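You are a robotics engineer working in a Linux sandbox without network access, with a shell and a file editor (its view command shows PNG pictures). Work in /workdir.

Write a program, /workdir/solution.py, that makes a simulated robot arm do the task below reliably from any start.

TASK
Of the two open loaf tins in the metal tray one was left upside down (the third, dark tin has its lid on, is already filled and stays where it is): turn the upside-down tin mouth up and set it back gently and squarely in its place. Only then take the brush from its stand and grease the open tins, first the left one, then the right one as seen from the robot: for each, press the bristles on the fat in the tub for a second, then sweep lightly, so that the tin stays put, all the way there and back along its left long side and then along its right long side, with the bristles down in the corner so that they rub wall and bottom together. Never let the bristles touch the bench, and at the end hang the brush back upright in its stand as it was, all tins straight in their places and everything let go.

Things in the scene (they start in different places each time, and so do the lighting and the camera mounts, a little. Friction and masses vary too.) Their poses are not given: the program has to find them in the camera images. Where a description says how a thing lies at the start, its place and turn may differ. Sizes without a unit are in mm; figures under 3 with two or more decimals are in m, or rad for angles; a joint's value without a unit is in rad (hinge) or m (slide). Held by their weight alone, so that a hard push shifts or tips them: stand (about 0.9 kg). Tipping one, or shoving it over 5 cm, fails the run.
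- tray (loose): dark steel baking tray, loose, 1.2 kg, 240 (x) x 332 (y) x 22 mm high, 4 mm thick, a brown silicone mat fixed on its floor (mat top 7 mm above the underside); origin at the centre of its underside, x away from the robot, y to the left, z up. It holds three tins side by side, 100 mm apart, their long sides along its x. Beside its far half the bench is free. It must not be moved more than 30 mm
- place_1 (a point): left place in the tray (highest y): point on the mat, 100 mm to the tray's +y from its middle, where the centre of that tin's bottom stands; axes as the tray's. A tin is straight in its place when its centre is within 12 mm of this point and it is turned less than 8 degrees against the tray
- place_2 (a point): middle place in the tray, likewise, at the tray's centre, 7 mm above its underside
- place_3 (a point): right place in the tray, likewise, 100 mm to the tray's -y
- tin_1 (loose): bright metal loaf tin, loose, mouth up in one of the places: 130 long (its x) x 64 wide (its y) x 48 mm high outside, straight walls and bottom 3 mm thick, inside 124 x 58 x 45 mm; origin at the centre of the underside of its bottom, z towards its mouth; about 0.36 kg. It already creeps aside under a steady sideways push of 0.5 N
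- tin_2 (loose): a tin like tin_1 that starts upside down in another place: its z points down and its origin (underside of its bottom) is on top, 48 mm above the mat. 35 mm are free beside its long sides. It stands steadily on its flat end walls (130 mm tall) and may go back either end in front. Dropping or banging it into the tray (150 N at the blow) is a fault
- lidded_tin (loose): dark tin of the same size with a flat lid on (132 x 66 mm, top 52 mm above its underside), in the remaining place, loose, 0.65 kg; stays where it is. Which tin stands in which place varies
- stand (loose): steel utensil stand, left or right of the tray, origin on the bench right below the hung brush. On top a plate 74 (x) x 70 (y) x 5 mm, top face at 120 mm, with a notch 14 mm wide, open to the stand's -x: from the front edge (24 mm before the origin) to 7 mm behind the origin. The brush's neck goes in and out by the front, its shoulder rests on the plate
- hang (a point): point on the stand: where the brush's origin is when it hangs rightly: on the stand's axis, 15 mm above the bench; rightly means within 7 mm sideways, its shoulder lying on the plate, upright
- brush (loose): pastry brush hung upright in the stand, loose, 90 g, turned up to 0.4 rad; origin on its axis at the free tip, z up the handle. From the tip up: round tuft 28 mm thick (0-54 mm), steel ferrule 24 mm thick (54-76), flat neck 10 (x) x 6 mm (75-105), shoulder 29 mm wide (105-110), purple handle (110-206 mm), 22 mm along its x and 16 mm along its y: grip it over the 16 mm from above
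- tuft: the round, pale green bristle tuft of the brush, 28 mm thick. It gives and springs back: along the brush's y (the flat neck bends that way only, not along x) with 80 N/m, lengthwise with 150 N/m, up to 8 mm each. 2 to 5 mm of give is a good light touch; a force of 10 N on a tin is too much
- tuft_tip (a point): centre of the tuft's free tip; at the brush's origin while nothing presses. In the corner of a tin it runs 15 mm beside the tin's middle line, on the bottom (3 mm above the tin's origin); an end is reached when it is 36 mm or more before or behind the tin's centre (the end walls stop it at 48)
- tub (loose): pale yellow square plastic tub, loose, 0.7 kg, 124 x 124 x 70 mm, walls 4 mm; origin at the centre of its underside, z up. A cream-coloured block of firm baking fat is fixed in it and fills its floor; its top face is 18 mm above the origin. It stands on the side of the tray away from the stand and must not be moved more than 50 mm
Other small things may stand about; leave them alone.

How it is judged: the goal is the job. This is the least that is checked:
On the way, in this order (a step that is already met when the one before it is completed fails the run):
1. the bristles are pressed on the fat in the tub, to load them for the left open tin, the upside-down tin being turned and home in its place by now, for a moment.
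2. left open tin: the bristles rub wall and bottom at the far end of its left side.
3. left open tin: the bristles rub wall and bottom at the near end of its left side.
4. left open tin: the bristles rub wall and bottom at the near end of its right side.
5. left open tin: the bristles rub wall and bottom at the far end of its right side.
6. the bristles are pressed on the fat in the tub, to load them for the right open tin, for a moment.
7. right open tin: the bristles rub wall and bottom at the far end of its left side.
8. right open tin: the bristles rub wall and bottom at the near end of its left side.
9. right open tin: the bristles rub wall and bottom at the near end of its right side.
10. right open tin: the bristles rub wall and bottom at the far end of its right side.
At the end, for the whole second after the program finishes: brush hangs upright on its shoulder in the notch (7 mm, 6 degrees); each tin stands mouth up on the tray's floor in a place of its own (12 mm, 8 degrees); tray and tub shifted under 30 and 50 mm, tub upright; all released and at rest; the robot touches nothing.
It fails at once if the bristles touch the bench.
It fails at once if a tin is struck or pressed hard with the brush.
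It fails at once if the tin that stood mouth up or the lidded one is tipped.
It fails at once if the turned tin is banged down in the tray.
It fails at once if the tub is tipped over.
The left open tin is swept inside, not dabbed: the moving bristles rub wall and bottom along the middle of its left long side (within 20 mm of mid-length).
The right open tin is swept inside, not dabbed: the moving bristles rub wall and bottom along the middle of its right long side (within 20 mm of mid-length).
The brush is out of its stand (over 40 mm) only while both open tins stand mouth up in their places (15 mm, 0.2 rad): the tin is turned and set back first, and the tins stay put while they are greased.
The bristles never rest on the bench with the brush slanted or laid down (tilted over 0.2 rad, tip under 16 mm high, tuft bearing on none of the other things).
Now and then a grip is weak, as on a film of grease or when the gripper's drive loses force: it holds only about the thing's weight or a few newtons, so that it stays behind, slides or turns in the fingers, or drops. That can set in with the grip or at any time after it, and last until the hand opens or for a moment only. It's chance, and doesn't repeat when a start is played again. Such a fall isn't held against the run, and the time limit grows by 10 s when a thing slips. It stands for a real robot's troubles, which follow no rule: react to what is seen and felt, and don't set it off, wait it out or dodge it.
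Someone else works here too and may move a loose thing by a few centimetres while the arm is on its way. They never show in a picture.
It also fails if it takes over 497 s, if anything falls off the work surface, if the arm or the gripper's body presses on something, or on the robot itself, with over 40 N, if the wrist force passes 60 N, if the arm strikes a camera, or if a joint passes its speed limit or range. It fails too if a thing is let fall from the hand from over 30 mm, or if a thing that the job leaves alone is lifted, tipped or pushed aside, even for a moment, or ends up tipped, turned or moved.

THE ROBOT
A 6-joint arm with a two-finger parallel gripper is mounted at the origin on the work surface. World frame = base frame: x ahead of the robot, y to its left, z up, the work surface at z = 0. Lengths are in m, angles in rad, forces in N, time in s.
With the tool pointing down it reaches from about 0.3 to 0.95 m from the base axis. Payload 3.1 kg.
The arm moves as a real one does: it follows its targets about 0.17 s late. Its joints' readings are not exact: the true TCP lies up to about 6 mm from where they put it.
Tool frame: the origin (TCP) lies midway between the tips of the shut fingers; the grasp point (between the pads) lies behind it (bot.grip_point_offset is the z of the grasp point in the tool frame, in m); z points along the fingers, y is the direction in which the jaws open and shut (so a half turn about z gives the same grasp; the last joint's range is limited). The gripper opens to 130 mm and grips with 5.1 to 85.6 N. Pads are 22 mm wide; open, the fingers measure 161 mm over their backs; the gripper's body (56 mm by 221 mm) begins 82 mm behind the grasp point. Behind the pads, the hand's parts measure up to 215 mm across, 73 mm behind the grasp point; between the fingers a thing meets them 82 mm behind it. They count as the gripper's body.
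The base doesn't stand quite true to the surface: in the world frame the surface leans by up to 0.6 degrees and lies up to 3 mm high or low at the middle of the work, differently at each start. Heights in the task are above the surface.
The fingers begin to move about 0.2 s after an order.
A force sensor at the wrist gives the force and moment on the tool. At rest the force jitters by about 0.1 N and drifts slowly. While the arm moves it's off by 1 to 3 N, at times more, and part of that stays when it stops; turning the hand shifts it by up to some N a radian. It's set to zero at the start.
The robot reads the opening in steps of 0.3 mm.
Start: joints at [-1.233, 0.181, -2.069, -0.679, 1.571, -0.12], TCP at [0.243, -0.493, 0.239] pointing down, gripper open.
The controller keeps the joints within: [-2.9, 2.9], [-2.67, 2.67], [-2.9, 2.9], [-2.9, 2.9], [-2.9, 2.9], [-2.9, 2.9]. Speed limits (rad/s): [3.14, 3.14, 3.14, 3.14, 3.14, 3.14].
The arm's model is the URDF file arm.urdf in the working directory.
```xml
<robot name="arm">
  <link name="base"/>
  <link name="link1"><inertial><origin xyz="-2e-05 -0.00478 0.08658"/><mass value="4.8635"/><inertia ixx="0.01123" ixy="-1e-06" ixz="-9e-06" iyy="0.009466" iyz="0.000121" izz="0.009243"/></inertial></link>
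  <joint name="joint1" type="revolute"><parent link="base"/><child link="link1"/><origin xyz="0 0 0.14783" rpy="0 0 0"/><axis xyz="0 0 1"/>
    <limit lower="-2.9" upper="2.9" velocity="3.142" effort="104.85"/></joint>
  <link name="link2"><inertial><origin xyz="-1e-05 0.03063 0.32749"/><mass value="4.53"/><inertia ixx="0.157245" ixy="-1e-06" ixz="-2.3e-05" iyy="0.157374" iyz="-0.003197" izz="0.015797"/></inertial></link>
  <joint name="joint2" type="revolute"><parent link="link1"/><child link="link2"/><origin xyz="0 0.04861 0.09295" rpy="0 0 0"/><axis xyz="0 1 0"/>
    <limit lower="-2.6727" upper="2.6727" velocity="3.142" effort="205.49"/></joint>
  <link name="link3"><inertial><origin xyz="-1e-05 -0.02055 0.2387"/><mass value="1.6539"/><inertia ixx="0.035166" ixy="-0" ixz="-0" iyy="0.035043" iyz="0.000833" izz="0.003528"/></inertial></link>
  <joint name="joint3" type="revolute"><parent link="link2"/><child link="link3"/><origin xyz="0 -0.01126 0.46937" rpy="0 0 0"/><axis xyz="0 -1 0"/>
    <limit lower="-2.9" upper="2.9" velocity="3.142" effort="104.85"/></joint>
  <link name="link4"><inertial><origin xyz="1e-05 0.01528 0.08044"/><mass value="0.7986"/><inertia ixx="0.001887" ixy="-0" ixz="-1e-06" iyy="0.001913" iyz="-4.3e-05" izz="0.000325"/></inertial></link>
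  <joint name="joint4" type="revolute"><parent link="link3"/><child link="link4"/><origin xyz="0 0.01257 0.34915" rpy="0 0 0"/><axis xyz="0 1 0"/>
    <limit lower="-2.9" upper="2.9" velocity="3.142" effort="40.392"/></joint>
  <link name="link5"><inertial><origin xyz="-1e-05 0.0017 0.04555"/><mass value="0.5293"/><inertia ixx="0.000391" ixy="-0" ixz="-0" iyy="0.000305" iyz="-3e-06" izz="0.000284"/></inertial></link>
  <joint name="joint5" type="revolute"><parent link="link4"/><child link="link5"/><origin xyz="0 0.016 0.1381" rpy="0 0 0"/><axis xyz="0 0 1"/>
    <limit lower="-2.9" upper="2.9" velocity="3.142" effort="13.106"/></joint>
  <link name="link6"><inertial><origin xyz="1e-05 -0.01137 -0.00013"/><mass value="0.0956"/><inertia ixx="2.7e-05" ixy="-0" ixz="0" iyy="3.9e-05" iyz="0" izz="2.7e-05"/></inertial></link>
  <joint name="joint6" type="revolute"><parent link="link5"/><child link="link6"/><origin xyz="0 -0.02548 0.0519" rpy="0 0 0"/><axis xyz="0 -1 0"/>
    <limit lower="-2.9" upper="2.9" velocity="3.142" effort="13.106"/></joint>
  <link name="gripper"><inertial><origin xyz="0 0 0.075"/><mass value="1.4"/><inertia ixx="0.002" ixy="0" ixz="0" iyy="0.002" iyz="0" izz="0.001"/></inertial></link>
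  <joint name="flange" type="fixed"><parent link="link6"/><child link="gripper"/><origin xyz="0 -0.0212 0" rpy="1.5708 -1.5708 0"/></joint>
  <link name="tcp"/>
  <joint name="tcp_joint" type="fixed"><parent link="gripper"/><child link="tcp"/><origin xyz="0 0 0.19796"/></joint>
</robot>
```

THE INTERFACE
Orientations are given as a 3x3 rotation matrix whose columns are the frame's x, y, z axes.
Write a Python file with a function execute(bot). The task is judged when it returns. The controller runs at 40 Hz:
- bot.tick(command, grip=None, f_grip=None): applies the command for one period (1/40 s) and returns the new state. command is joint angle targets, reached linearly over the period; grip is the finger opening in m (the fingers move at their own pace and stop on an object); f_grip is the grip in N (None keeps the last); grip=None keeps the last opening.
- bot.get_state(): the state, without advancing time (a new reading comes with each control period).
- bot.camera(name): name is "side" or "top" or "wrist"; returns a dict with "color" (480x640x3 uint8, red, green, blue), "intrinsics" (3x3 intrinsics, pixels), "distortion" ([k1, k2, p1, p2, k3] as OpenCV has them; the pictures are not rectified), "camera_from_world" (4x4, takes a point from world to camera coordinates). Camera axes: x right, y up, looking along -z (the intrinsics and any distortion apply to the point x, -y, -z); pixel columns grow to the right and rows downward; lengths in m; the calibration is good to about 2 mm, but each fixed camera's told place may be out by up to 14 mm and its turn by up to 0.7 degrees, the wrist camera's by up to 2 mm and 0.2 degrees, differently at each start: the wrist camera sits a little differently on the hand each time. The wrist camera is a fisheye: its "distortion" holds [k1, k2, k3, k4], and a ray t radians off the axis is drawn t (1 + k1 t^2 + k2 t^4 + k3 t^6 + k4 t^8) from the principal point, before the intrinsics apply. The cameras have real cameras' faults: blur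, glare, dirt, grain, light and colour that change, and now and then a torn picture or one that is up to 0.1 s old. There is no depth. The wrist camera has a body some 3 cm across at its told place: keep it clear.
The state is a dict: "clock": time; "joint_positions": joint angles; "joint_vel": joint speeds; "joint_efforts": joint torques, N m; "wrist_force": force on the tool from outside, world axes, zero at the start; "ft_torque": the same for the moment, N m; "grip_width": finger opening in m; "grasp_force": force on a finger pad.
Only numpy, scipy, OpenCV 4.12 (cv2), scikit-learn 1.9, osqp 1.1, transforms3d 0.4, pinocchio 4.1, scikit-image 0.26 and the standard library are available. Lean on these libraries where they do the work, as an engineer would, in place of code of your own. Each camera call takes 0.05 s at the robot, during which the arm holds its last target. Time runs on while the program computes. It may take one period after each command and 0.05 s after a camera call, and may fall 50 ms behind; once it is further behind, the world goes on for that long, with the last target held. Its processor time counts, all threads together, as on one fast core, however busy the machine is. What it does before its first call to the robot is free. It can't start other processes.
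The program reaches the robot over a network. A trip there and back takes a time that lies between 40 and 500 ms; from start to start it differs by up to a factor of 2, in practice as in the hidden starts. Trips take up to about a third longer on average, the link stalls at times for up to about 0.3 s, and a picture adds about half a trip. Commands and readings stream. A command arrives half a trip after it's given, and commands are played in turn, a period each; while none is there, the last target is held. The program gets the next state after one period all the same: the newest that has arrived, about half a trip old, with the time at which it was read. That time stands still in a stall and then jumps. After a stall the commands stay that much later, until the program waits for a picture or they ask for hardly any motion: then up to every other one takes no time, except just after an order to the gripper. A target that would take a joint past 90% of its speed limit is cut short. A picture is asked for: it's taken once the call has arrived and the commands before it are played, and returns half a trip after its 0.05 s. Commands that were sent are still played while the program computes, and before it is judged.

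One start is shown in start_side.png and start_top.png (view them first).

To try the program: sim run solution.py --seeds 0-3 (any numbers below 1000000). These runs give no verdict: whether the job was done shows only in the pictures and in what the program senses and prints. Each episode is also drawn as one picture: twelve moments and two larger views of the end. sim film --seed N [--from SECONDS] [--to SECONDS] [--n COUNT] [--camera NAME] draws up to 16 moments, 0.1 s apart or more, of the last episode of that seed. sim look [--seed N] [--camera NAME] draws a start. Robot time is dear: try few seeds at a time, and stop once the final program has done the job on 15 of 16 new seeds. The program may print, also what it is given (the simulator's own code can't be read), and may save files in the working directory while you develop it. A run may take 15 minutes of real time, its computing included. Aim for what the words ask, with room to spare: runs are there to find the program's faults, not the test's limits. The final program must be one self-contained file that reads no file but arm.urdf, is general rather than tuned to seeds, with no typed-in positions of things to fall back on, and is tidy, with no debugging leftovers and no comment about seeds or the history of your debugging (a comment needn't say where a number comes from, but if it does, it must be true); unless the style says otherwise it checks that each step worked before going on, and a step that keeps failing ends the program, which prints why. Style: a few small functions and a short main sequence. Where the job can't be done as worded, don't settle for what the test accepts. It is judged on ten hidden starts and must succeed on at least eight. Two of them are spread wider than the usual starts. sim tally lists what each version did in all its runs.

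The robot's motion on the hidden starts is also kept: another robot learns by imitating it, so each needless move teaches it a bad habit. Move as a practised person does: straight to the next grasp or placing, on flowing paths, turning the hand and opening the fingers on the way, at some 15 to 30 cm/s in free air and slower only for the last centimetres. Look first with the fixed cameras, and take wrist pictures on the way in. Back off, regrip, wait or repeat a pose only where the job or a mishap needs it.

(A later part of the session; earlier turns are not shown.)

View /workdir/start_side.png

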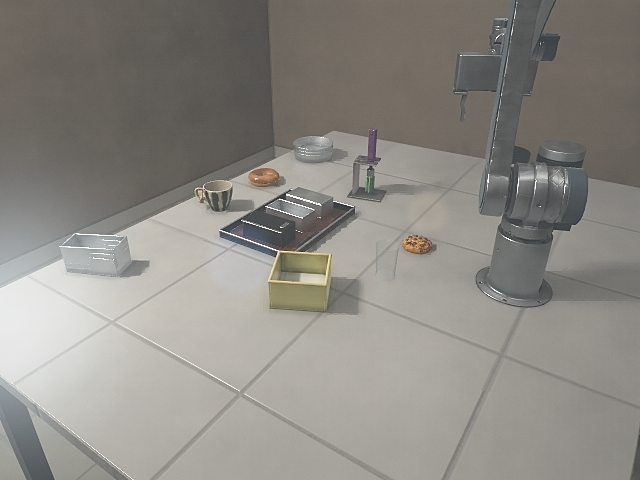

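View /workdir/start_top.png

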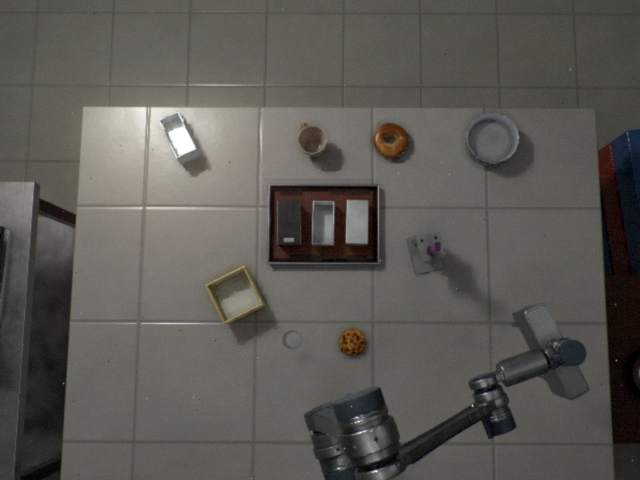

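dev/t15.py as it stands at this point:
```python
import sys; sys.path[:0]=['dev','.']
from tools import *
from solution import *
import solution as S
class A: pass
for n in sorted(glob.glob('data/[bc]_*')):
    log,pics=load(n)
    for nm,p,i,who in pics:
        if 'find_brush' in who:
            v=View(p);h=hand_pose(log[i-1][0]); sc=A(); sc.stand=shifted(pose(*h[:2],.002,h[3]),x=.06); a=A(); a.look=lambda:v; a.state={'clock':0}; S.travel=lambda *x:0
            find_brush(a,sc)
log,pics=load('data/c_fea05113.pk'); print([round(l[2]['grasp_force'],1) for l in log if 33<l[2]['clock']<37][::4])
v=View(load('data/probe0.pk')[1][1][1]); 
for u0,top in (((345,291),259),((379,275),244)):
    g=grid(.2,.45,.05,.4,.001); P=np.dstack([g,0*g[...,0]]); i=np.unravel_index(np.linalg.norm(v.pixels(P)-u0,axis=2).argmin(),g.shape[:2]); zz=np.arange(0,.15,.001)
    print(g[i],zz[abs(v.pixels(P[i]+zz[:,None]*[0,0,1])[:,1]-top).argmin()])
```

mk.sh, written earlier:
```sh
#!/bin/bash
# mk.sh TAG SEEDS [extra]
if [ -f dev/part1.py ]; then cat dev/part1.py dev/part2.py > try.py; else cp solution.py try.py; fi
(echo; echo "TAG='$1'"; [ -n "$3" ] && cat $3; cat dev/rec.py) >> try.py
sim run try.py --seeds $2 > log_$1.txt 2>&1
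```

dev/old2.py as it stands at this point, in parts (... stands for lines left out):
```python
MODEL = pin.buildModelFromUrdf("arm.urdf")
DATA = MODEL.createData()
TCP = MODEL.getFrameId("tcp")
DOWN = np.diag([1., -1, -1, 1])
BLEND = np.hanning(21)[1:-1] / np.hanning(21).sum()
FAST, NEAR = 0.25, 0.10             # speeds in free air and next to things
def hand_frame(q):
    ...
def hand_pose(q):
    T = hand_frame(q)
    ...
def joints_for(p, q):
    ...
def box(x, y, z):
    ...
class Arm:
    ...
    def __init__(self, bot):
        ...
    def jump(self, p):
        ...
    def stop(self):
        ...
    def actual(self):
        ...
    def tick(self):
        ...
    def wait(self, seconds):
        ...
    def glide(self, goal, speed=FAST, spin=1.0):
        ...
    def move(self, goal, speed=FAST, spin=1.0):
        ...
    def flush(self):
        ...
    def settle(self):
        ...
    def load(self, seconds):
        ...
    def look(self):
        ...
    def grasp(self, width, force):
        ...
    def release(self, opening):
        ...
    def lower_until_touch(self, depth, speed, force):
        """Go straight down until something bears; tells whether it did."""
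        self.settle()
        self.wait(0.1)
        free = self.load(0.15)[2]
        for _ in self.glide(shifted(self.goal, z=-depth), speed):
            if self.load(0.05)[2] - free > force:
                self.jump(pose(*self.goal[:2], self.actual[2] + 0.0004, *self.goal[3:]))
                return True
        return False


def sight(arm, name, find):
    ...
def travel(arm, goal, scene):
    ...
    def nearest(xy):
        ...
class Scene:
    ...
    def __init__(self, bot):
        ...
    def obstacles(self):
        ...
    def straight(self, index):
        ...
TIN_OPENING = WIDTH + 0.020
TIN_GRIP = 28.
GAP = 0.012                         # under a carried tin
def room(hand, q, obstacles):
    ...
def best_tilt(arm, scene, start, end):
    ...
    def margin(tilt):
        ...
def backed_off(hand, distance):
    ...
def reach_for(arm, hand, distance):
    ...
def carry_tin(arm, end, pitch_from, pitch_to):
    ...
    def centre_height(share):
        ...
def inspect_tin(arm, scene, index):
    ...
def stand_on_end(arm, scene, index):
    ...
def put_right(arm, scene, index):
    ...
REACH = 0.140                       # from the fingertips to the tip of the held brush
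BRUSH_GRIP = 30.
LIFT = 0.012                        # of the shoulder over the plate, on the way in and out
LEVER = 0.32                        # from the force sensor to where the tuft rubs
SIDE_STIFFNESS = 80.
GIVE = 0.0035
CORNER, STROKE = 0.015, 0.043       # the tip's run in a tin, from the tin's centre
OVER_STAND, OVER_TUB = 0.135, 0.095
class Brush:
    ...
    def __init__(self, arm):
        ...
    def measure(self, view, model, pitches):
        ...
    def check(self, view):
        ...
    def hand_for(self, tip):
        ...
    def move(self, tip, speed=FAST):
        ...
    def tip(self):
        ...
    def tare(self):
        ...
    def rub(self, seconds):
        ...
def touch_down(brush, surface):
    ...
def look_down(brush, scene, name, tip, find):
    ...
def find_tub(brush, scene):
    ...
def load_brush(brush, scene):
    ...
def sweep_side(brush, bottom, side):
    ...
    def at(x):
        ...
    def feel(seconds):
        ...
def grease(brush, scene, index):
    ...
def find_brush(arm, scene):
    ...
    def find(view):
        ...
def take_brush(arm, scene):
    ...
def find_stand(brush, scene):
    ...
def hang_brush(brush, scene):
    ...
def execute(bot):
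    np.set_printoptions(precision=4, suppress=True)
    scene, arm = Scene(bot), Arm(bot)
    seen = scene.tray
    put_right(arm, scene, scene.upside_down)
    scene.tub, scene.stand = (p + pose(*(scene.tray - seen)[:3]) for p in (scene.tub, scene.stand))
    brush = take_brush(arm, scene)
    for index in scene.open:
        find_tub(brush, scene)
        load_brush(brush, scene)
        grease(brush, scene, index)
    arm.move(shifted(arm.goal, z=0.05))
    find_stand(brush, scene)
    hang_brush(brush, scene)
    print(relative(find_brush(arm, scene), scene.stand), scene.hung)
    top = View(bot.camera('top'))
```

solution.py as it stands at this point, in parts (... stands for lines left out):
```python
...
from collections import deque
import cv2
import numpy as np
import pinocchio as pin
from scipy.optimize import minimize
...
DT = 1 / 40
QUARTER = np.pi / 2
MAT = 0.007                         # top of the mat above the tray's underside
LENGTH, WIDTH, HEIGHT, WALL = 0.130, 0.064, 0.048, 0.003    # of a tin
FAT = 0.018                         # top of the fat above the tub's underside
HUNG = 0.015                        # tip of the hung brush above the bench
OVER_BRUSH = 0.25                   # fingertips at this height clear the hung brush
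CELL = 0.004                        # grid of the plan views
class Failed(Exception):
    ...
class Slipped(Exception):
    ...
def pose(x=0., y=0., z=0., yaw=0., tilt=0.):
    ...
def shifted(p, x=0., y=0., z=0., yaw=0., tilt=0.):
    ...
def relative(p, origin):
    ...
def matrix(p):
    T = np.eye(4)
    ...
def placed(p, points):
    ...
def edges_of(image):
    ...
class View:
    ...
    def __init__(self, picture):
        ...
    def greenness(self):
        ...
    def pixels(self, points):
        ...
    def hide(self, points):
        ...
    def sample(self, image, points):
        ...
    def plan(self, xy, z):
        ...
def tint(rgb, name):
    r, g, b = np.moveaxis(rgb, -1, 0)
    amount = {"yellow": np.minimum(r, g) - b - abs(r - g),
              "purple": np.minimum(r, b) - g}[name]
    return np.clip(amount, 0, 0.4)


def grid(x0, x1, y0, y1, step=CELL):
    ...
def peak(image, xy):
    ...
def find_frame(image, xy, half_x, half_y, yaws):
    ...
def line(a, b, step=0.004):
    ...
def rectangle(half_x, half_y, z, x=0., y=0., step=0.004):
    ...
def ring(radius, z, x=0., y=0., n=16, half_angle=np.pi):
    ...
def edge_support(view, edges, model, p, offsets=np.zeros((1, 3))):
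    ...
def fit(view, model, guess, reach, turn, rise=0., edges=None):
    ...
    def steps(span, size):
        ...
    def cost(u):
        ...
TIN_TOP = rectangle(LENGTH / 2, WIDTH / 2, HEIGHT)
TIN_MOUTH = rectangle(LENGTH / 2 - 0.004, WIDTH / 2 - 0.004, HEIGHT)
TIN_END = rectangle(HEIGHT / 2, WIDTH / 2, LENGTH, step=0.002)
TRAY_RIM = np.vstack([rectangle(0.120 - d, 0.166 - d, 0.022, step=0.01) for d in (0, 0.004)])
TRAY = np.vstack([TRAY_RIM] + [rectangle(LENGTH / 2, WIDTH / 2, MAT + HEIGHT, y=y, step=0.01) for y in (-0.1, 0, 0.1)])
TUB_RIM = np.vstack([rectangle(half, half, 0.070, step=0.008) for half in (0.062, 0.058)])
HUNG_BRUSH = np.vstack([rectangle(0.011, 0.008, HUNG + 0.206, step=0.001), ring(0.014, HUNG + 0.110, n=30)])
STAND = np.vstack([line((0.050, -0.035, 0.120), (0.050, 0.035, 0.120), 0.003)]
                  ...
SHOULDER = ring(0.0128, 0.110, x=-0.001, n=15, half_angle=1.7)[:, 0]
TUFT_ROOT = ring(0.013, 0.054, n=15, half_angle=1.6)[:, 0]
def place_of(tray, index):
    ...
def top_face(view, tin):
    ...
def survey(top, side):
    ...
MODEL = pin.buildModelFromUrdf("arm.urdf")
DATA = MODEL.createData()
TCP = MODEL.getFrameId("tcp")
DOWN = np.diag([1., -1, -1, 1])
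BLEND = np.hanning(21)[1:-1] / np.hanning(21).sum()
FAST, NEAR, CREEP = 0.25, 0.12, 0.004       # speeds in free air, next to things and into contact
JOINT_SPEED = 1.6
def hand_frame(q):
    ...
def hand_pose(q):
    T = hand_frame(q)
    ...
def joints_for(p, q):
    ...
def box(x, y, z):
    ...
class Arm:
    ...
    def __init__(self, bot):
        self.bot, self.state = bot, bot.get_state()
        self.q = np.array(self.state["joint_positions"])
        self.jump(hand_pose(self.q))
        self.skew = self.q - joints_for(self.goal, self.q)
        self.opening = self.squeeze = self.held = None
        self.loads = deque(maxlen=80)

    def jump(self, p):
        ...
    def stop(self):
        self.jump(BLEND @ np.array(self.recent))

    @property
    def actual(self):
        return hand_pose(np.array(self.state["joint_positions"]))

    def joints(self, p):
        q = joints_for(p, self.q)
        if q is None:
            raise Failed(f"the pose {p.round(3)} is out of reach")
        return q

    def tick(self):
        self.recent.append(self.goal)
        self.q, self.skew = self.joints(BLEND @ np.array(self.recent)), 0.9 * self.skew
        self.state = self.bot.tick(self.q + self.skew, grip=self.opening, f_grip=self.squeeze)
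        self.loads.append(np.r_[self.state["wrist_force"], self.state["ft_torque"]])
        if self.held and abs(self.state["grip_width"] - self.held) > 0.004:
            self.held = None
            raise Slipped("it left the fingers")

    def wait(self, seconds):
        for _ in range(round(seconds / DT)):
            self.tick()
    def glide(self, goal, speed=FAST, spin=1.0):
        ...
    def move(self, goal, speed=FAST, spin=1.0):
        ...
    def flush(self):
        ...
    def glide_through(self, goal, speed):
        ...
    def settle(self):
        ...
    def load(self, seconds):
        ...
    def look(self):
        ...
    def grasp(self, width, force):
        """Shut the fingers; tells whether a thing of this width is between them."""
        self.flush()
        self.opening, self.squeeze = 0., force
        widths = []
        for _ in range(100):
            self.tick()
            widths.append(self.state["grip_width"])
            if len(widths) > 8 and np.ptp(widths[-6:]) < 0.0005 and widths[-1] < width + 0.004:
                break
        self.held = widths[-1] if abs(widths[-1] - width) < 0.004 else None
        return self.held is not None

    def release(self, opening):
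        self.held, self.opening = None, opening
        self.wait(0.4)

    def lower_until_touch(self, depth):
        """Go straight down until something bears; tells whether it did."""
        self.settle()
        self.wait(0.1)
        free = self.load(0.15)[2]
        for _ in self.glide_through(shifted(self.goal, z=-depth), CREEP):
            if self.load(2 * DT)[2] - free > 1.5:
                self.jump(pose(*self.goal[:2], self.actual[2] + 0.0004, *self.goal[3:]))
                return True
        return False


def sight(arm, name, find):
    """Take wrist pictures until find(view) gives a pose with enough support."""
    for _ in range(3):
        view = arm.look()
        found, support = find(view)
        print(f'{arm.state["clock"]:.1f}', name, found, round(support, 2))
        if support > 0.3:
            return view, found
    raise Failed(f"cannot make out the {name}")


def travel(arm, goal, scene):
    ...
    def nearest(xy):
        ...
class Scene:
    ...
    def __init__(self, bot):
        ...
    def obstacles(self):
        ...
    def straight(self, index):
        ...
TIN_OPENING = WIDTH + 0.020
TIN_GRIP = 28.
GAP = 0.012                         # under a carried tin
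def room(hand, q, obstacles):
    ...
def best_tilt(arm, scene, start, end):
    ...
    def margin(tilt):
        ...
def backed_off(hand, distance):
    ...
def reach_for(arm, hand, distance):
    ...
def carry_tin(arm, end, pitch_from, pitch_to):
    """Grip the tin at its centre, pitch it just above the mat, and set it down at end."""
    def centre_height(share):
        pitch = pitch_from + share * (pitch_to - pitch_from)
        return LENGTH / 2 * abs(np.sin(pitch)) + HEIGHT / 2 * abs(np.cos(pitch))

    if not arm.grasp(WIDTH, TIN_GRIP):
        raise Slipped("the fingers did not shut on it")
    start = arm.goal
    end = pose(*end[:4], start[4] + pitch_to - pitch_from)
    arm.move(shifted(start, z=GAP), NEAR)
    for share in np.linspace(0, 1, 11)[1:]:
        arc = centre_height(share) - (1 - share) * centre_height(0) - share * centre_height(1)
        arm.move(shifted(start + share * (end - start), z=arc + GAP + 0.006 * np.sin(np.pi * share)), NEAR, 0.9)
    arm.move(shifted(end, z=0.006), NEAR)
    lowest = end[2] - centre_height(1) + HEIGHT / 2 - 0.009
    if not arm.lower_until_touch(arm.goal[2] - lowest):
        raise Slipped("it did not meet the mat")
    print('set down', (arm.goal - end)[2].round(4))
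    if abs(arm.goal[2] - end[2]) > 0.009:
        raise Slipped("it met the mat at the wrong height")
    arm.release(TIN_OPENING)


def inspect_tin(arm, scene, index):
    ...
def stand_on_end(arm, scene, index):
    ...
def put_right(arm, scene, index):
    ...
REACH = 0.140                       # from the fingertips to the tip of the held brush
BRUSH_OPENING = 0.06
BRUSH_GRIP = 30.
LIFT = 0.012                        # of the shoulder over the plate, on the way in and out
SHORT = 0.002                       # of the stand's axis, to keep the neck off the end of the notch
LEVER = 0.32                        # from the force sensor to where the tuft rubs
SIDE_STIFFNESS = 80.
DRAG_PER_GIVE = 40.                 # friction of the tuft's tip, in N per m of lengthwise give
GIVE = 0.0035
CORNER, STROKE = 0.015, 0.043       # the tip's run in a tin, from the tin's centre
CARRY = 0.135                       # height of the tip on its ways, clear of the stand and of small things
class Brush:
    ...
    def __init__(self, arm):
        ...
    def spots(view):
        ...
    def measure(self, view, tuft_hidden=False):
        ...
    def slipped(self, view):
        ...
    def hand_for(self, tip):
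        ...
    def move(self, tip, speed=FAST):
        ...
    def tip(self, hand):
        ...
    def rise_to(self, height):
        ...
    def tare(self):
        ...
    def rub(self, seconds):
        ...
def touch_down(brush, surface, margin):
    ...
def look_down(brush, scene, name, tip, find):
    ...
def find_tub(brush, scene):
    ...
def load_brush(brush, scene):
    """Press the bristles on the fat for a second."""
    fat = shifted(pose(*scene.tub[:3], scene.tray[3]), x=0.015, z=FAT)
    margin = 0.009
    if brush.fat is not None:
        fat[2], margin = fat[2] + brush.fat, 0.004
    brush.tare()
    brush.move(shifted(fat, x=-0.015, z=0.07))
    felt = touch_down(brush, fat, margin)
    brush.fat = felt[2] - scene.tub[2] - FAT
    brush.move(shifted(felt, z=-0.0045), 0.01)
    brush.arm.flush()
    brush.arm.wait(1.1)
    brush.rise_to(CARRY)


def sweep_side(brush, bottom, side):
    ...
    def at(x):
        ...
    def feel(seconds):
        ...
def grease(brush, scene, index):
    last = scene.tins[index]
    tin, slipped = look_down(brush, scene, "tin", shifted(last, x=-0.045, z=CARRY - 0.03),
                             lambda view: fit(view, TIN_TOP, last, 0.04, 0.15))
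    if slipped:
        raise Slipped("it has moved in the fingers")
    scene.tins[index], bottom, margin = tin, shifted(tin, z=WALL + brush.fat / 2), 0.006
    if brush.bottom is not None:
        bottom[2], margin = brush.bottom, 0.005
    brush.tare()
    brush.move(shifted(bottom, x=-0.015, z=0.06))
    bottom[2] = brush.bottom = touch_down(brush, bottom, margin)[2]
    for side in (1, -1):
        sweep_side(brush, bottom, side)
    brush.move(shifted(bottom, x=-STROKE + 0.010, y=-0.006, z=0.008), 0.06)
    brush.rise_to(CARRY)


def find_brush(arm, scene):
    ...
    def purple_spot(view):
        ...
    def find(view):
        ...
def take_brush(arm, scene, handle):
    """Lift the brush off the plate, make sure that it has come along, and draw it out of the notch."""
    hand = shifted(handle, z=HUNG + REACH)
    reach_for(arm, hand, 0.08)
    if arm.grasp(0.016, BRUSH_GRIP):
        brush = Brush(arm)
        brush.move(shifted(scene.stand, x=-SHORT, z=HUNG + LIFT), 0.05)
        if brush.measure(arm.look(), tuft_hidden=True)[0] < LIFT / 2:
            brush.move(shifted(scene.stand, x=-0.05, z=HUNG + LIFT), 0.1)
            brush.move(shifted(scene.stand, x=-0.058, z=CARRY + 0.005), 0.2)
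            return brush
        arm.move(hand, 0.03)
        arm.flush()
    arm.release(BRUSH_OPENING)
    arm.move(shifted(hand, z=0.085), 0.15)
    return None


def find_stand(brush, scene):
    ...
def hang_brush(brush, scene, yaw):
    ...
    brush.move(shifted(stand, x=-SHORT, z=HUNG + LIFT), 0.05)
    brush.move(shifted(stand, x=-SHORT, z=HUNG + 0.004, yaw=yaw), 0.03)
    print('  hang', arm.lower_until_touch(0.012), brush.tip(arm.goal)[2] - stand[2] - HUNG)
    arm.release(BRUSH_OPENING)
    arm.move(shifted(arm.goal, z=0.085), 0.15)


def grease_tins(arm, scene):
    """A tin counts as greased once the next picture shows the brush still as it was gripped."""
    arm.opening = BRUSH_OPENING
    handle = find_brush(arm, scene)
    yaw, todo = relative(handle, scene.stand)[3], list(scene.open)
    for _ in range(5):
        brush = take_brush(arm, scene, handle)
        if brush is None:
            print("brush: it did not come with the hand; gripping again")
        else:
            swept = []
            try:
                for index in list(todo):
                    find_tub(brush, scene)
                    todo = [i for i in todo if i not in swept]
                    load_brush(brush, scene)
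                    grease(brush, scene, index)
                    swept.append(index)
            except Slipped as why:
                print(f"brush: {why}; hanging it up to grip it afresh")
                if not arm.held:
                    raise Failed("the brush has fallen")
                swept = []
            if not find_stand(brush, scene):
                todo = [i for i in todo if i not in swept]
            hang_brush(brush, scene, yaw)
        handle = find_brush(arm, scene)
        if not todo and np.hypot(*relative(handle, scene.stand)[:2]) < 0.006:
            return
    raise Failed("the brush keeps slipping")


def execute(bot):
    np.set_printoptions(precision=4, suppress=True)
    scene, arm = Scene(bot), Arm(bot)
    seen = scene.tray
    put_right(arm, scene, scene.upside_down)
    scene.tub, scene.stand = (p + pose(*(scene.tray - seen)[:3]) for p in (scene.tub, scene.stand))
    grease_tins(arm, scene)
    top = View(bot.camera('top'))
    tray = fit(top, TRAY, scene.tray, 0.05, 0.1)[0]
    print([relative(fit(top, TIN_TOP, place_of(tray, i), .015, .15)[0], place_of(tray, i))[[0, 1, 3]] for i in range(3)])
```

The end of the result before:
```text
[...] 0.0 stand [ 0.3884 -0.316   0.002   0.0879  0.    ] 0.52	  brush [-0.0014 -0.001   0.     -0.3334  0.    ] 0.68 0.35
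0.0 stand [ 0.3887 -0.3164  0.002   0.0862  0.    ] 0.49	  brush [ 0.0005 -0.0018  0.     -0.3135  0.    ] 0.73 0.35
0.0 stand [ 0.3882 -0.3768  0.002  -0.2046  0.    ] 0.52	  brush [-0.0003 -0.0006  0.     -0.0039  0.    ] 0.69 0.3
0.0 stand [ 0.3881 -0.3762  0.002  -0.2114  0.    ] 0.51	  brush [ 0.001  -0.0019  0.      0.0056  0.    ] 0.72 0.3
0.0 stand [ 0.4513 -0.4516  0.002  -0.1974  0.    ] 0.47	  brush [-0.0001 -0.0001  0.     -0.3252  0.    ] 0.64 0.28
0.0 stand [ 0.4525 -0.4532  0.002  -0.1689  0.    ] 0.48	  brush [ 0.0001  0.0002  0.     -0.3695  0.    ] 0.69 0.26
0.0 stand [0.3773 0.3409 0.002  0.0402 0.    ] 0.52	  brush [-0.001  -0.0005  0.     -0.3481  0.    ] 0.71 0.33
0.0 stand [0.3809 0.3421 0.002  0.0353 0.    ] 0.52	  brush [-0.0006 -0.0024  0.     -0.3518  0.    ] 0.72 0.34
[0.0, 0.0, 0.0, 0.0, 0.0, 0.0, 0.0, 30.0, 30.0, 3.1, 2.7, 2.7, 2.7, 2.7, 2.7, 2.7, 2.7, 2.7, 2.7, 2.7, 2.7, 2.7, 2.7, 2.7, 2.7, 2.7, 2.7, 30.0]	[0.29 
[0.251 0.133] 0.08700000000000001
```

```bash
cd /workdir; python3 - <<'E'
p=open('solution.py').read()
def rep(a,b):
    global p
    assert p.count(a)>=1,a
    p=p.replace(a,b)
def between(a,b,new):
    global p
    i=p.index(a); j=p.index(b,i); p=p[:i]+new+p[j:]
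rep('"purple": np.minimum(r, b) - g}','"purple": np.minimum(r, b) - g - 0.2 * abs(r - b)}')
rep("if support > 0.3:","if support > 0.37:")
rep('''        self.loads = deque(maxlen=80)
''','''        self.wary = False           # whether a weakening grip interrupts the move
        self.loads, self.pad_forces = deque(maxlen=40), deque(maxlen=5)
''')
rep('''            raise Slipped("it left the fingers")
''','''            raise Slipped("it left the fingers")
        if self.wary and self.weak:
            self.wary = False
            raise Slipped("the grip has gone weak")
''')
rep('''        if self.held and abs(self.state["grip_width"] - self.held) > 0.004:
            self.held = None
''','''        self.pad_forces.append(self.state["grasp_force"])
        if self.held and abs(self.state["grip_width"] - self.held) > 0.004:
            self.held, self.wary = None, False
''')
rep('''    def joints(self, p):''','''    @property
    def weak(self):
        return max(self.pad_forces) < 0.4 * self.squeeze

    def joints(self, p):''')
rep("self.held = widths[-1] if abs(widths[-1] - width) < 0.004 else None","self.held = widths[-1] if abs(widths[-1] - width) < 0.004 and not self.weak else None")
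rep("def lower_until_touch(self, depth):","def lower_until_touch(self, depth, force=1.5):")
rep("- free > 1.5:","- free > force:")
rep('''        raise Slipped("it met the mat at the wrong height")''','''        arm.lower_until_touch(arm.goal[2] - lowest, 8.)     # lets a tin that hangs askew come flat
        raise Slipped("it met the mat at the wrong height")''')
rep("[0] < LIFT / 2:","[0] < LIFT / 2 and not arm.weak:")
rep('''    brush.rise_to(CARRY)
    scene.stand, slipped''','''    brush.arm.wary = False
    brush.rise_to(CARRY)
    scene.stand, slipped''')
rep('''            swept = []
            try:
''','''            swept, arm.wary = [], True
            try:
''')
between("    top = View(bot.camera('top'))","\0","") if False else None
p=p[:p.index("    grease_tins(arm, scene)\n    top =")]+'''    for index in scene.open:
        if not scene.straight(index):
            put_right(arm, scene, index)
    grease_tins(arm, scene)
    top = View(bot.camera('top'))
    tray = fit(top, TRAY, scene.tray, 0.05, 0.1)[0]
    print('end', [relative(fit(top, TIN_TOP, place_of(tray, i), .015, .15)[0], place_of(tray, i))[[0, 1, 3]] for i in scene.open])
'''
open('solution.py','w').write(p)
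E
python3 dev/t15.py | paste - - | cut -c1-150 | sed -n 10,12p
cat > show.sh <<'E'
grep -v "drawn\|corner\|printed:" log_$1.txt | sed 's/ *0\.    \]/]/; s/ 0\.     / /; s/peaks (.*limit)//; s/^ *//; s/  */ /g; s/array//g' | awk '/^seed|^[0-9]+\.[0-9] |^end|^\[|^brush:|^tin:|^Trace|^File|^prog|^FAULT/{printf "\n"} {printf "%s | ",$0}'
E
./mk.sh d 13-22; bash show.sh d
```

```text
0.0 stand [0.4294 0.3591 0.002  0.0755 0.    ] 0.51	  brush [-0.0006 -0.0011  0.     -0.042   0.    ] 0.68 0.06
0.0 stand [0.4294 0.359  0.002  0.0754 0.    ] 0.5	  brush [-0.0012 -0.0012  0.     -0.083   0.    ] 0.65 0.07
0.0 stand [0.4294 0.359  0.002  0.0768 0.    ] 0.5	  brush [-0.0008 -0.0008  0.     -0.0428  0.    ] 0.65 0.07

seed 13: ran (111.41 s, 3.24 s of it while the program computed) | : {'wrist_N': 11.09, 'joint_speed': 0.58} | 
[ 0.6707 0.0239 -0.0788] [ 0.596 -0.314 0. 0.6 0. ] [0.56 0.342 0. 0. 0. ] [0, 1] 1 | 
4.7 tray [ 0.6552 0.0097 0.0005 -0.0719] 0.75 | tin [0.0044 0.0011 0.0141] [0.86 0.44 0.18] | plan -0.025 [-25. -35.] [0.0128 0.0108] | set down 0.0003 | on end [ 0.0004 -0.0018 0.0029 -0.0004] 0.76 | set down 0.0029 | 
28.4 tray [ 0.6546 0.0093 0.0014 -0.0729] 0.78 | tin [ 0.0036 -0.001 -0.0008] [0.84 0.53 0.6 ] | 
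32.4 stand [0.5399 0.3224 0.0014 0.1677] 0.49 | brush [-0.0001 -0.0002 -0.1873] 0.7 0.31 | in hand [-0.0002 -0.0012] | held 0.0 0.0 0.113 | 
42.6 tub [ 0.5817 -0.3371 0.0014 0.6043] 0.52 | held 0.0 0.0 0.184 | touch -0.0003 -0.03 0.08 0.005 | 
53.3 tin [ 0.6582 0.1113 0.0084 -0.1131] 0.76 | held 0.002 0.01 0.181 | touch 0.0008 -0.03 0.08 0.005 | side 1 0.0146 [0.0016 0.003 0.0036] 0.182 0.45 | side -1 0.0155 [0.002 0.0039 0.0045] 0.175 0.42 | 
73.1 tub [ 0.5804 -0.3354 0.0014 0.6127] 0.54 | held 0.0 0.0 0.184 | touch -0.0005 0.02 0.09 0.0051 | 
82.3 tin [ 0.6586 0.0075 0.0084 -0.0788] 0.77 | held 0.002 0.01 0.195 | touch -0.0008 -0.01 0.08 0.0051 | side 1 0.0149 [0.0022 0.0033 0.004 ] 0.201 0.37 | side -1 0.0153 [0.0021 0.0037 0.0049] 0.194 0.44 | 
100.5 stand [0.5403 0.3226 0.0014 0.1597] 0.57 | held 0.001 0.01 0.182 | hang True 0.0007277012756875742 | 
108.2 stand [0.5408 0.3216 0.0014 0.1828] 0.51 | brush [-0.0004 0.0008 -0.2351] 0.72 0.3 | 
end [([-0.0043, 0.0015, -0.0355]), ([ 0.0029, -0.0011, 0.0004])] | data/d_fea5115d.pk | 
seed 14: ran (112.45 s, 2.99 s of it while the program computed) | : {'wrist_N': 10.08, 'joint_speed': 0.55} | 
[0.6371 0.0527 0.1143] [ 0.552 -0.306 0. -0.4 0. ] [0.416 0.438 0. 0. 0. ] [1, 2] 2 | 
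4.2 tray [0.6417 0.036 0.0041 0.1144] 0.78 | tin [ 0.001 0.0002 -0.0263] [0.83 0.55 0.17] | plan 0 [-25. -35.] [0.0139 0.0119] | set down -0.0008 | on end [ 0.0107 -0.0011 0.0014 -0.0273] 0.57 | 
tin: it did not meet the mat; looking again | 
30.7 tray [0.6422 0.0352 0.003 0.1179] 0.8 | tin [ 0.0006 -0.0005 0.0032] [0.8 0.56 0.63] | 
35.2 stand [0.4218 0.4232 0.003 0.2356] 0.49 | brush [-0.0014 -0.0003 -0.4338] 0.7 0.33 | in hand [ 0.001 -0.0005] | held 0.0 0.0 0.118 | 
45.8 tub [ 0.5538 -0.3243 0.003 -0.5119] 0.54 | held -0.001 -0.01 0.183 | touch 0.0052 -0.0 0.08 0.0045 | 
54.5 tin [0.6421 0.0359 0.01 0.1261] 0.75 | held -0.001 -0.01 0.214 | touch 0.0013 -0.02 0.08 0.0047 | side 1 0.014 [0.0031 0.0036 0.0047] 0.232 0.37 | side -1 0.0155 [0.0028 0.0037 0.0048] 0.231 0.45 | 
73.3 tub [ 0.554 -0.3244 0.003 -0.501] 0.56 | held 0.001 0.0 0.194 | touch 0.0001 0.02 0.08 0.0047 | 
81.7 tin [ 0.6553 -0.0648 0.01 0.121] 0.75 | held 0.003 0.01 0.209 | touch 0.0013 -0.0 0.09 0.0057 | side 1 0.014 [0.0033 0.0038 0.0048] 0.1885 0.35 | side -1 0.0155 [0.0026 0.0035 0.0042] 0.201 0.41 | 
101.4 stand [0.4219 0.4229 0.003 0.2356] 0.54 | held 0.0 0.0 0.186 | hang True 0.0006815726667859859 | 
109.4 stand [0.4218 0.4227 0.003 0.2347] 0.52 | brush [-0.0018 0.0006 -0.4323] 0.71 0.33 | 
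end [([-0.0017, -0.0008, 0.0002]), ([ 0.0008, -0.0014, -0.0017])] | data/d_fea6a08e.pk | 
seed 15: ran (109.87 s, 3.15 s of it while the program computed) | : {'wrist_N': 10.56, 'joint_speed': 0.61} | 
[ 0.5481 0.0189 -0.1427] [ 0.544 -0.426 0. 0.4 0. ] [0.392 0.326 0. 0. 0. ] [0, 1] 0 | 
4.6 tray [ 0.5558 0.0075 -0. -0.1445] 0.79 | tin [ 0.0002 -0.0006 0.0179] [0.85 0.54 0.16] | plan 0 [-25. -35.] [0.0127 0.0107] | set down -0.0001 | on end [ 0.0006 0.0001 0.0011 -0.0296] 0.62 | set down 0.0039 | 
27.0 tray [ 0.5562 0.0082 -0.0004 -0.1445] 0.79 | tin [ 0.0032 0.0009 -0.0054] [0.82 0.58 0.69] | 
30.5 stand [ 0.3977 0.319 -0.0004 0.2297] 0.46 | brush [-0.0001 -0.0019 -0.2179] 0.69 0.34 | in hand [-0.0005 0.0018] | held 0.001 0.0 0.108 | 
40.6 tub [ 0.553 -0.4424 -0.0004 0.2935] 0.54 | held 0.001 0.0 0.151 | touch -0.0032 -0.0 0.08 0.0047 | 
52.2 tin [ 0.5741 0.1075 0.0066 -0.1478] 0.76 | held 0.008 0.02 0.182 | touch 0.0014 -0.0 0.08 0.0046 | side 1 0.0154 [0.0016 0.0034 0.0042] 0.1995 0.35 | side -1 0.0147 [0.0034 0.0038 0.0044] 0.1805 0.4 | 
71.8 tub [ 0.5502 -0.4425 -0.0004 0.2999] 0.54 | held 0.001 0.0 0.15 | touch -0.0009 -0.0 0.08 0.0054 | 
81.6 tin [ 0.555 0.0092 0.0066 -0.1603] 0.76 | held 0.004 0.01 0.184 | touch 0.0 -0.02 0.08 0.0045 | side 1 0.0154 [0.0025 0.0034 0.0043] 0.1635 0.51 | side -1 0.0146 [0.0033 0.0039 0.0045] 0.1455 0.38 | 
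99.6 stand [ 0.3974 0.3189 -0.0004 0.2204] 0.5 | held 0.001 0.0 0.152 | hang True 0.0007089286558820615 | 
107.0 stand [ 0.3975 0.318 -0.0004 0.2375] 0.49 | brush [-0.0011 0.0006 -0.2344] 0.72 0.34 | 
end [([ 0.0025, -0.0013, 0.0093]), ([-0.0003, -0.0003, 0.0015])] | data/d_fea915cc.pk | 
seed 16: ran (109.83 s, 3.02 s of it while the program computed) | : {'wrist_N': 12.32, 'joint_speed': 0.59} | 
[ 0.6091 0.0147 -0.0512] [ 0.536 -0.414 0. -0.6 0. ] [0.412 0.254 0. 0. 0. ] [0, 2] 2 | 
4.1 tray [ 0.6175 0.0298 0.0023 -0.055] 0.74 | tin [-0.0027 0.0007 0.0171] [0.83 0.53 0.15] | plan 0 [-25. -35.] [0.0134 0.0113] | set down 0.0033 | on end [ 0.0011 0.0003 0.0038 -0.0114] 0.73 | set down 0.0057 | 
25.6 tray [ 0.6187 0.0294 0.0032 -0.0476] 0.78 | tin [-0.0025 -0.0002 -0.0022] [0.8 0.55 0.69] | 
29.6 stand [0.4162 0.2631 0.0032 0.2645] 0.43 | brush [-0.0008 -0.0002 0.0393] 0.7 0.3 | in hand [ -0.0002] | held 0.0 0.0 0.054 | 
39.7 tub [ 0.545 -0.3996 0.0032 -0.5755] 0.54 | held 0.004 0.01 0.075 | touch 0.0045 0.01 0.09 0.0057 | 
50.4 tin [ 0.6255 0.1284 0.0102 -0.0276] 0.77 | held 0.002 0.01 0.172 | touch 0.0 -0.01 0.08 0.0051 | side 1 0.0151 [0.0027 0.0035 0.0049] 0.2 0.42 | side -1 0.0151 [0.0027 0.0036 0.0044] 0.218 0.38 | 
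71.5 tub [ 0.5464 -0.3985 0.0032 -0.572] 0.51 | held 0.004 0.01 0.078 | touch -0.0014 0.01 0.08 0.0049 | 
81.3 tin [ 0.6125 -0.071 0.0102 -0.054] 0.73 | held 0.001 0.01 0.174 | touch 0.0005 0.03 0.08 0.0048 | side 1 0.0152 [0.0031 0.0036 0.0043] 0.2025 0.4 | side -1 0.0148 [0.0032 0.0037 0.0043] 0.2375 0.39 | 
99.1 stand [0.4163 0.2623 0.0032 0.2692] 0.49 | held 0.001 0.01 0.165 | hang True 0.0008169971232611477 | 
106.7 stand [0.4162 0.2627 0.0032 0.264] 0.47 | brush [-0.0017 -0.0001 0.0022] 0.69 0.32 | 
end [([ 0.0008, -0.0009, 0.022 ]), ([-0.0012, 0.0008, 0.0007])] | data/d_fea62d37.pk | 
seed 17: ran (108.72 s, 3.31 s of it while the program computed) | : {'wrist_N': 8.41, 'joint_speed': 0.56} | 
[ 0.6105 0.0083 -0.0451] [ 0.388 -0.346 0. 0.4 0. ] [0.476 0.422 0. 0. 0. ] [0, 2] 0 | 
4.5 tray [ 0.6358 -0.0096 0.003 -0.05] 0.77 | tin [-0.0036 0.0001 0.0108] [0.85 0.55 0.08] | plan 0 [-25. -35.] [0.0136 0.0116] | set down 0.002 | on end [ 0.0021 -0.0013 0.0015 -0.0051] 0.72 | set down 0.0003 | 
27.2 tray [ 0.6358 -0.0095 0.0028 -0.0512] 0.78 | tin [ 0.0002 -0.0006 -0.0043] [0.83 0.62 0.61] | 
31.0 stand [ 0.4955 0.4062 0.0028 -0.1977] 0.56 | brush [-0.0014 -0.002 0.2366] 0.66 0.29 | in hand [-0.0002 0.] | held 0.0 0.0 0.08 | 
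41.0 tub [ 0.4077 -0.3665 0.0028 0.3879] 0.57 | held -0.002 -0.01 0.178 | touch -0.0058 -0.03 0.08 0.0053 | 
53.3 tin [ 0.6414 0.0895 0.0098 -0.0596] 0.77 | held 0.0 0.0 0.193 | touch 0.0023 0.0 0.08 0.0045 | side 1 0.0157 [0.002 0.0032 0.0039] 0.1975 0.38 | side -1 0.0146 [0.0032 0.004 0.0045] 0.1685 0.47 | 
71.0 tub [ 0.4082 -0.3662 0.0028 0.4036] 0.56 | held -0.002 -0.01 0.169 | touch -0.0001 0.06 0.08 0.0039 | 
79.6 tin [ 0.6262 -0.1084 0.0098 -0.0356] 0.78 | held 0.0 0.0 0.199 | touch -0.0021 0.01 0.1 0.005 | side 1 0.0148 [0.0031 0.0037 0.0044] 0.2 0.41 | side -1 0.0149 [0.0029 0.0035 0.0043] 0.185 0.34 | 
98.5 stand [ 0.4953 0.4063 0.0028 -0.1992] 0.55 | held -0.002 -0.01 0.149 | hang True 0.0006752193931904293 | 
106.0 stand [ 0.4953 0.4064 0.0028 -0.1945] 0.59 | brush [-0.0005 -0.0003 0.2259] 0.71 0.32 | 
end [([ 0.0006, -0.0021, -0.007 ]), ([-0.0052, 0.0023, 0.0061])] | data/d_fead208f.pk | 
seed 18: ran (151.12 s, 3.38 s of it while the program computed) | : {'wrist_N': 14.43, 'joint_speed': 0.68} | 
[ 0.4924 -0.0575 -0.137] [ 0.4 -0.41 0. -0. 0. ] [0.424 0.422 0. 0. 0. ] [0, 2] 0 | 
4.3 tray [ 0.49 -0.0707 0.003 -0.1368] 0.7 | tin [0.0039 0.0009 0.0148] [0.79 0.53 0.25] | plan 0.025 [-25. -35.] [0.0136 0.0116] | set down 0.0017 | on end [ 0.001 -0.0013 -0.0003 -0.016] 0.61 | set down 0.0009 | 
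27.4 tray [ 0.4898 -0.071 0.0035 -0.135] 0.73 | tin [-0.0006 -0.0006 -0.0031] [0.78 0.52 0.64] | 
31.4 stand [ 0.4214 0.41 0.0035 -0.2292] 0.54 | brush [-0.0016 -0.001 0.0522] 0.71 0.27 | in hand [ 0.0005 -0.0002] | held 0.001 0.0 0.087 | 
41.9 tub [ 0.3928 -0.431 0.0035 -0.0016] 0.57 | held -0.002 0.0 0.148 | touch -0.0008 0.03 0.08 0.0046 | 
52.6 tin [ 0.5024 0.0274 0.0105 -0.1378] 0.64 | held 0.002 -0.02 0.142 | touch 0.0012 -0.0 0.08 0.0045 | side 1 0.0164 [0.0028 0.0037 0.0044] 0.1095 0.28 | 
brush: the bristles lost the bottom; hanging it up to grip it afresh | 
65.8 stand [ 0.4206 0.4105 0.0035 -0.2195] 0.57 | held 0.004 -0.07 0.138 | hang True 0.000842583189451504 | 
73.2 stand [ 0.4211 0.4104 0.0035 -0.2263] 0.55 | brush [-0.0036 -0.0013 0.0674] 0.71 0.22 | in hand [ 0.0008 -0.0002] | held 0.0 0.0 0.084 | 
83.9 tub [ 0.3928 -0.4309 0.0035 -0.0152] 0.57 | held -0.001 -0.01 0.147 | touch -0.0 0.03 0.08 0.0051 | 
94.5 tin [ 0.5028 0.0272 0.0105 -0.1389] 0.68 | held -0.001 -0.01 0.137 | touch 0.0017 0.01 0.09 0.0048 | side 1 0.0149 [0.003 0.0037 0.0046] 0.173 0.39 | side -1 0.0153 [0.0025 0.003 0.0042] 0.1695 0.46 | 
112.3 tub [ 0.3929 -0.4312 0.0035 -0.0141] 0.57 | held -0.001 -0.01 0.146 | touch -0.0003 0.03 0.08 0.0045 | 
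121.0 tin [ 0.4804 -0.1705 0.0105 -0.1371] 0.67 | held -0.001 -0.01 0.165 | touch -0.0006 0.0 0.08 0.0045 | side 1 0.0149 [0.0023 0.0035 0.0046] 0.1735 0.42 | side -1 0.0152 [0.0034 0.004 0.0044] 0.185 0.46 | 
140.7 stand [ 0.4208 0.4108 0.0035 -0.2166] 0.58 | held -0.001 -0.01 0.122 | hang True 0.0007636382376056822 | 
148.1 stand [ 0.4209 0.4103 0.0035 -0.2176] 0.54 | brush [-0.0018 0.0012 0.0374] 0.7 0.23 | 
end [([-0.0004, -0.0017, -0.014 ]), ([ 0.0029, 0.002 , -0.0134])] | data/d_feaa5dd5.pk | 
seed 19: ran (118.84 s, 3.11 s of it while the program computed) | : {'wrist_N': 10.77, 'joint_speed': 0.56} | 
[ 0.6732 0.1236 -0.1392] [ 0.376 -0.258 0. 0.4 0. ] [0.448 0.43 0. 0. 0. ] [0, 2] 2 | 
4.6 tray [ 0.6671 0.1052 0.0044 -0.1415] 0.77 | tin [-0.0013 -0.001 -0.0036] [0.86 0.56 0.24] | plan 0 [-25. -35.] [0.014 0.012] | set down -0.0019 | on end [ 0.0104 -0.0008 0.002 -0.0419] 0.59 | 
tin: it did not meet the mat; looking again | 
31.6 tray [ 0.6677 0.1052 0.0042 -0.1375] 0.77 | tin [ 0.0014 -0.0002 -0.007] [0.85 0.55 0.67] | 
35.8 stand [ 0.4419 0.4231 0.0042 -0.2719] 0.56 | brush [-0.0009 -0.001 0.153] 0.64 0.33 | in hand [0.0008 0.001] | held 0.0 0.0 0.106 | 
46.0 tub [ 0.3627 -0.2804 0.0042 0.269] 0.55 | held 0.002 0.01 0.105 | touch -0.0036 0.0 0.08 0.0055 | 
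58.1 tin [ 0.6798 0.2052 0.0112 -0.1467] 0.78 | held 0.002 0.01 0.177 | touch 0.0038 0.02 0.08 0.0052 | side 1 0.0157 [0.0023 0.0032 0.0044] 0.18 0.38 | side -1 0.0143 [0.003 0.0041 0.0051] 0.1745 0.4 | 
79.0 tub [ 0.3635 -0.2808 0.0042 0.2891] 0.54 | held 0.002 0.01 0.106 | touch 0.0002 0.0 0.09 0.0047 | 
88.1 tin [ 0.6567 0.0058 0.0112 -0.1505] 0.78 | held 0.002 0.01 0.142 | touch -0.0013 0.02 0.08 0.0048 | side 1 0.0156 [0.0025 0.0035 0.0047] 0.1815 0.46 | side -1 0.0144 [0.0028 0.0041 0.0045] 0.175 0.5 | 
107.9 stand [ 0.4427 0.4234 0.0042 -0.2671] 0.58 | held 0.002 0.01 0.166 | hang True 0.0007285929985649253 | 
115.8 stand [ 0.4424 0.423 0.0042 -0.2685] 0.58 | brush [-0.002 0.0018 0.163] 0.68 0.33 | 
end [([-0.002 , -0.0014, 0.0039]), ([ 0.0028, 0.0002, -0.0001])] | data/d_fea4c548.pk | 
seed 20: ran (112.07 s, 2.92 s of it while the program computed) | : {'wrist_N': 11.45, 'joint_speed': 0.58} | 
[ 0.5791 -0.0871 0.009] [ 0.352 -0.334 0. -0. 0. ] [0.508 0.414 0. 0. 0. ] [1, 2] 2 | 
3.7 tray [ 0.5853 -0.072 0.0033 0.0093] 0.8 | tin [-0.0026 -0.0017 -0.0128] [0.84 0.57 0.16] | plan 0 [-25. -35.] [0.0137 0.0116] | set down 0.0013 | on end [0.0009 0.0002 0.0018 0.0259] 0.73 | set down 0.0025 | 
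26.4 tray [ 0.5858 -0.072 0.0039 0.0159] 0.81 | tin [-0.0027 -0.0009 -0.0001] [0.84 0.58 0.74] | 
31.2 stand [ 0.5088 0.4182 0.0039 -0.0244] 0.5 | brush [ -0.0005 0. -0.342] 0.68 0.33 | in hand [0.0008 0.] | held 0.003 0.0 0.142 | 
42.1 tub [ 0.3527 -0.318 0.0039 0.0299] 0.64 | held 0.001 0.0 0.169 | touch 0.0034 0.02 0.08 0.005 | 
51.4 tin [ 0.5884 -0.0721 0.0109 0.0357] 0.77 | held 0.006 0.01 0.194 | touch 0.0018 -0.03 0.08 0.0048 | side 1 0.0147 [0.0034 0.0037 0.0044] 0.1865 0.44 | side -1 0.0149 [0.0022 0.0037 0.0045] 0.213 0.39 | 
70.0 tub [ 0.352 -0.3179 0.0039 0.0364] 0.62 | held 0.001 0.0 0.165 | touch 0.0001 0.01 0.08 0.0049 | 
78.5 tin [ 0.5851 -0.1731 0.0109 0.012] 0.76 | held 0.003 0.0 0.187 | touch 0.0005 0.0 0.08 0.0048 | side 1 0.0152 [0.0031 0.0035 0.0042] 0.205 0.39 | side -1 0.0146 [0.0024 0.0038 0.0047] 0.219 0.38 | 
97.4 stand [ 0.5092 0.4185 0.0039 -0.0212] 0.53 | held 0.023 0.09 0.182 | hang False -0.008000000000000026 | 
107.8 stand [0.5416 0.4147 0.0039 0.0045] 0.28 | 
108.7 stand [0.5411 0.4148 0.0039 0.0009] 0.28 | 
109.7 stand [0.5409 0.4148 0.0039 0.0034] 0.27 | 
Traceback (most recent call last): | 
File "/workdir/try.py", line 924, in execute | try: _execute(r) | ~~~~~~~~^^^ | 
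File "/workdir/try.py", line 901, in execute | grease_tins(arm, scene) | ~~~~~~~~~~~^^^^^^^^^^^^ | 
File "/workdir/try.py", line 886, in grease_tins | handle = find_brush(arm, scene) | 
File "/workdir/try.py", line 812, in find_brush | view, scene.stand = sight(arm, "stand", find) | ~~~~~^^^^^^^^^^^^^^^^^^^^ | 
File "/workdir/try.py", line 424, in sight | raise Failed(f"cannot make out the {name}") | 
program.Failed: cannot make out the stand |  | data/d_fea0baa0.pk | 
seed 21: ran (111.35 s, 2.67 s of it while the program computed) | : {'wrist_N': 12.9, 'joint_speed': 0.67} | 
[ 0.4956 -0.0529 -0.1327] [ 0.4 0.414 0. -0.2 0. ] [ 0.468 -0.366 0. 0. 0. ] [1, 2] 1 | 
3.7 tray [ 0.4816 -0.0727 0.0027 -0.123] 0.75 | tin [0.0039 0.0015 0.0033] [0.85 0.51 0.21] | plan 0.05 [-25. -35.] [0.0135 0.0115] | set down -0.0012 | on end [0.0008 0.0001 0.0019 0.0081] 0.56 | set down 0.0025 | 
26.5 tray [ 0.4808 -0.073 0.0033 -0.1261] 0.76 | tin [ 0.0063 -0.0002 0.012] [0.82 0.5 0.67] | 
29.9 stand [ 0.4538 -0.3735 0.0033 -0.0474] 0.52 | brush [ 0.0006 0.0004 -0.2077] 0.66 0.34 | in hand [-0.0015 -0.0007] | held 0.003 0.0 0.124 | 
39.9 tub [ 0.3853 0.3976 0.0033 -0.256] 0.6 | held 0.005 0.01 0.161 | touch -0.0014 0.04 0.08 0.0043 | 
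51.3 tin [ 0.486 -0.0743 0.0103 -0.1199] 0.76 | held 0.007 0.02 0.189 | touch 0.001 0.02 0.08 0.0044 | side 1 0.0154 [0.0033 0.0037 0.0043] 0.1475 0.38 | side -1 0.0148 [0.0031 0.0036 0.0041] 0.1675 0.49 | 
73.1 tub [ 0.386 0.3968 0.0033 -0.225] 0.6 | held 0.005 0.01 0.16 | touch 0.0005 -0.01 0.08 0.0044 | 
83.3 tin [ 0.472 -0.1736 0.0103 -0.1557] 0.73 | held 0.007 0.02 0.196 | touch -0.0005 -0.04 0.08 0.0044 | side 1 0.0152 [0.0031 0.0036 0.0041] 0.19 0.47 | side -1 0.0149 [0.0027 0.0037 0.0044] 0.219 0.43 | 
101.3 stand [ 0.4538 -0.3737 0.0033 -0.0545] 0.47 | held 0.007 0.02 0.191 | hang True 0.0007166526734761515 | 
108.6 stand [ 0.4539 -0.3739 0.0033 -0.0534] 0.49 | brush [-0.0002 -0.001 -0.2108] 0.73 0.34 | 
end [([ 0.0059, -0.0008,]), ([ 0.0038, -0.0014, -0.026 ])] | data/d_fea3af02.pk | 
seed 22: ran (120.69 s, 3.12 s of it while the program computed) | : {'wrist_N': 10.8, 'joint_speed': 0.59} | 
[ 0.6146 -0.1327 0.0423] [ 0.344 -0.422 0. -0.2 0. ] [0.524 0.422 0. 0. 0. ] [0, 1] 0 | 
4.3 tray [ 0.6189 -0.1319 0.0013 0.0536] 0.75 | tin [-0.0001 0.002 -0.0259] [0.86 0.53 0.31] | plan 0 [-25. -35.] [0.0131 0.011 ] | set down -0.001 | on end [ 0.0118 -0.0008 0.0001 -0.0176] 0.61 | 
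tin: it did not meet the mat; looking again | 
31.5 tray [ 0.6198 -0.1325 0.0004 0.0521] 0.77 | tin [0.0003 0.001 0.0252] [0.84 0.56 0.64] | 
35.9 stand [ 0.5219 0.4207 0.0004 -0.1895] 0.48 | brush [ 0.0001 -0.0005 0.0326] 0.7 0.32 | in hand [-0.0002 -0.0005] | held 0.003 0.0 0.127 | 
46.9 tub [ 0.3453 -0.4281 0.0004 -0.2749] 0.57 | held 0.007 0.02 0.228 | touch 0.0052 0.01 0.08 0.005 | 
57.4 tin [ 0.6157 -0.0317 0.0074 0.0787] 0.75 | held 0.005 0.01 0.197 | touch -0.0012 0.01 0.08 0.0049 | side 1 0.0141 [0.0034 0.0039 0.0046] 0.19 0.37 | side -1 0.0157 [0.0028 0.0033 0.0039] 0.2045 0.35 | 
79.5 tub [ 0.3452 -0.4273 0.0004 -0.2768] 0.56 | held 0.007 0.02 0.223 | touch -0.001 0.01 0.08 0.005 | 
90.1 tin [ 0.6139 -0.1325 0.0074 0.0729] 0.76 | held 0.005 0.01 0.209 | touch -0.0001 0.02 0.08 0.005 | side 1 0.0142 [0.0033 0.0038 0.0045] 0.2115 0.39 | side -1 0.0156 [0.0024 0.0034 0.0037] 0.2205 0.34 | 
109.7 stand [ 0.5218 0.4217 0.0004 -0.2015] 0.46 | held 0.005 0.01 0.205 | hang True 0.0006816371717054855 | 
117.5 stand [ 0.5216 0.4214 0.0004 -0.1989] 0.5 | brush [-0.0011 0.0014 0.0391] 0.74 0.32 | 
end [([0.0001, 0.0021, 0.0199]), ([-0.0067, 0.0023, 0.0123])] | data/d_feac74dd.pk | 10 run |
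```

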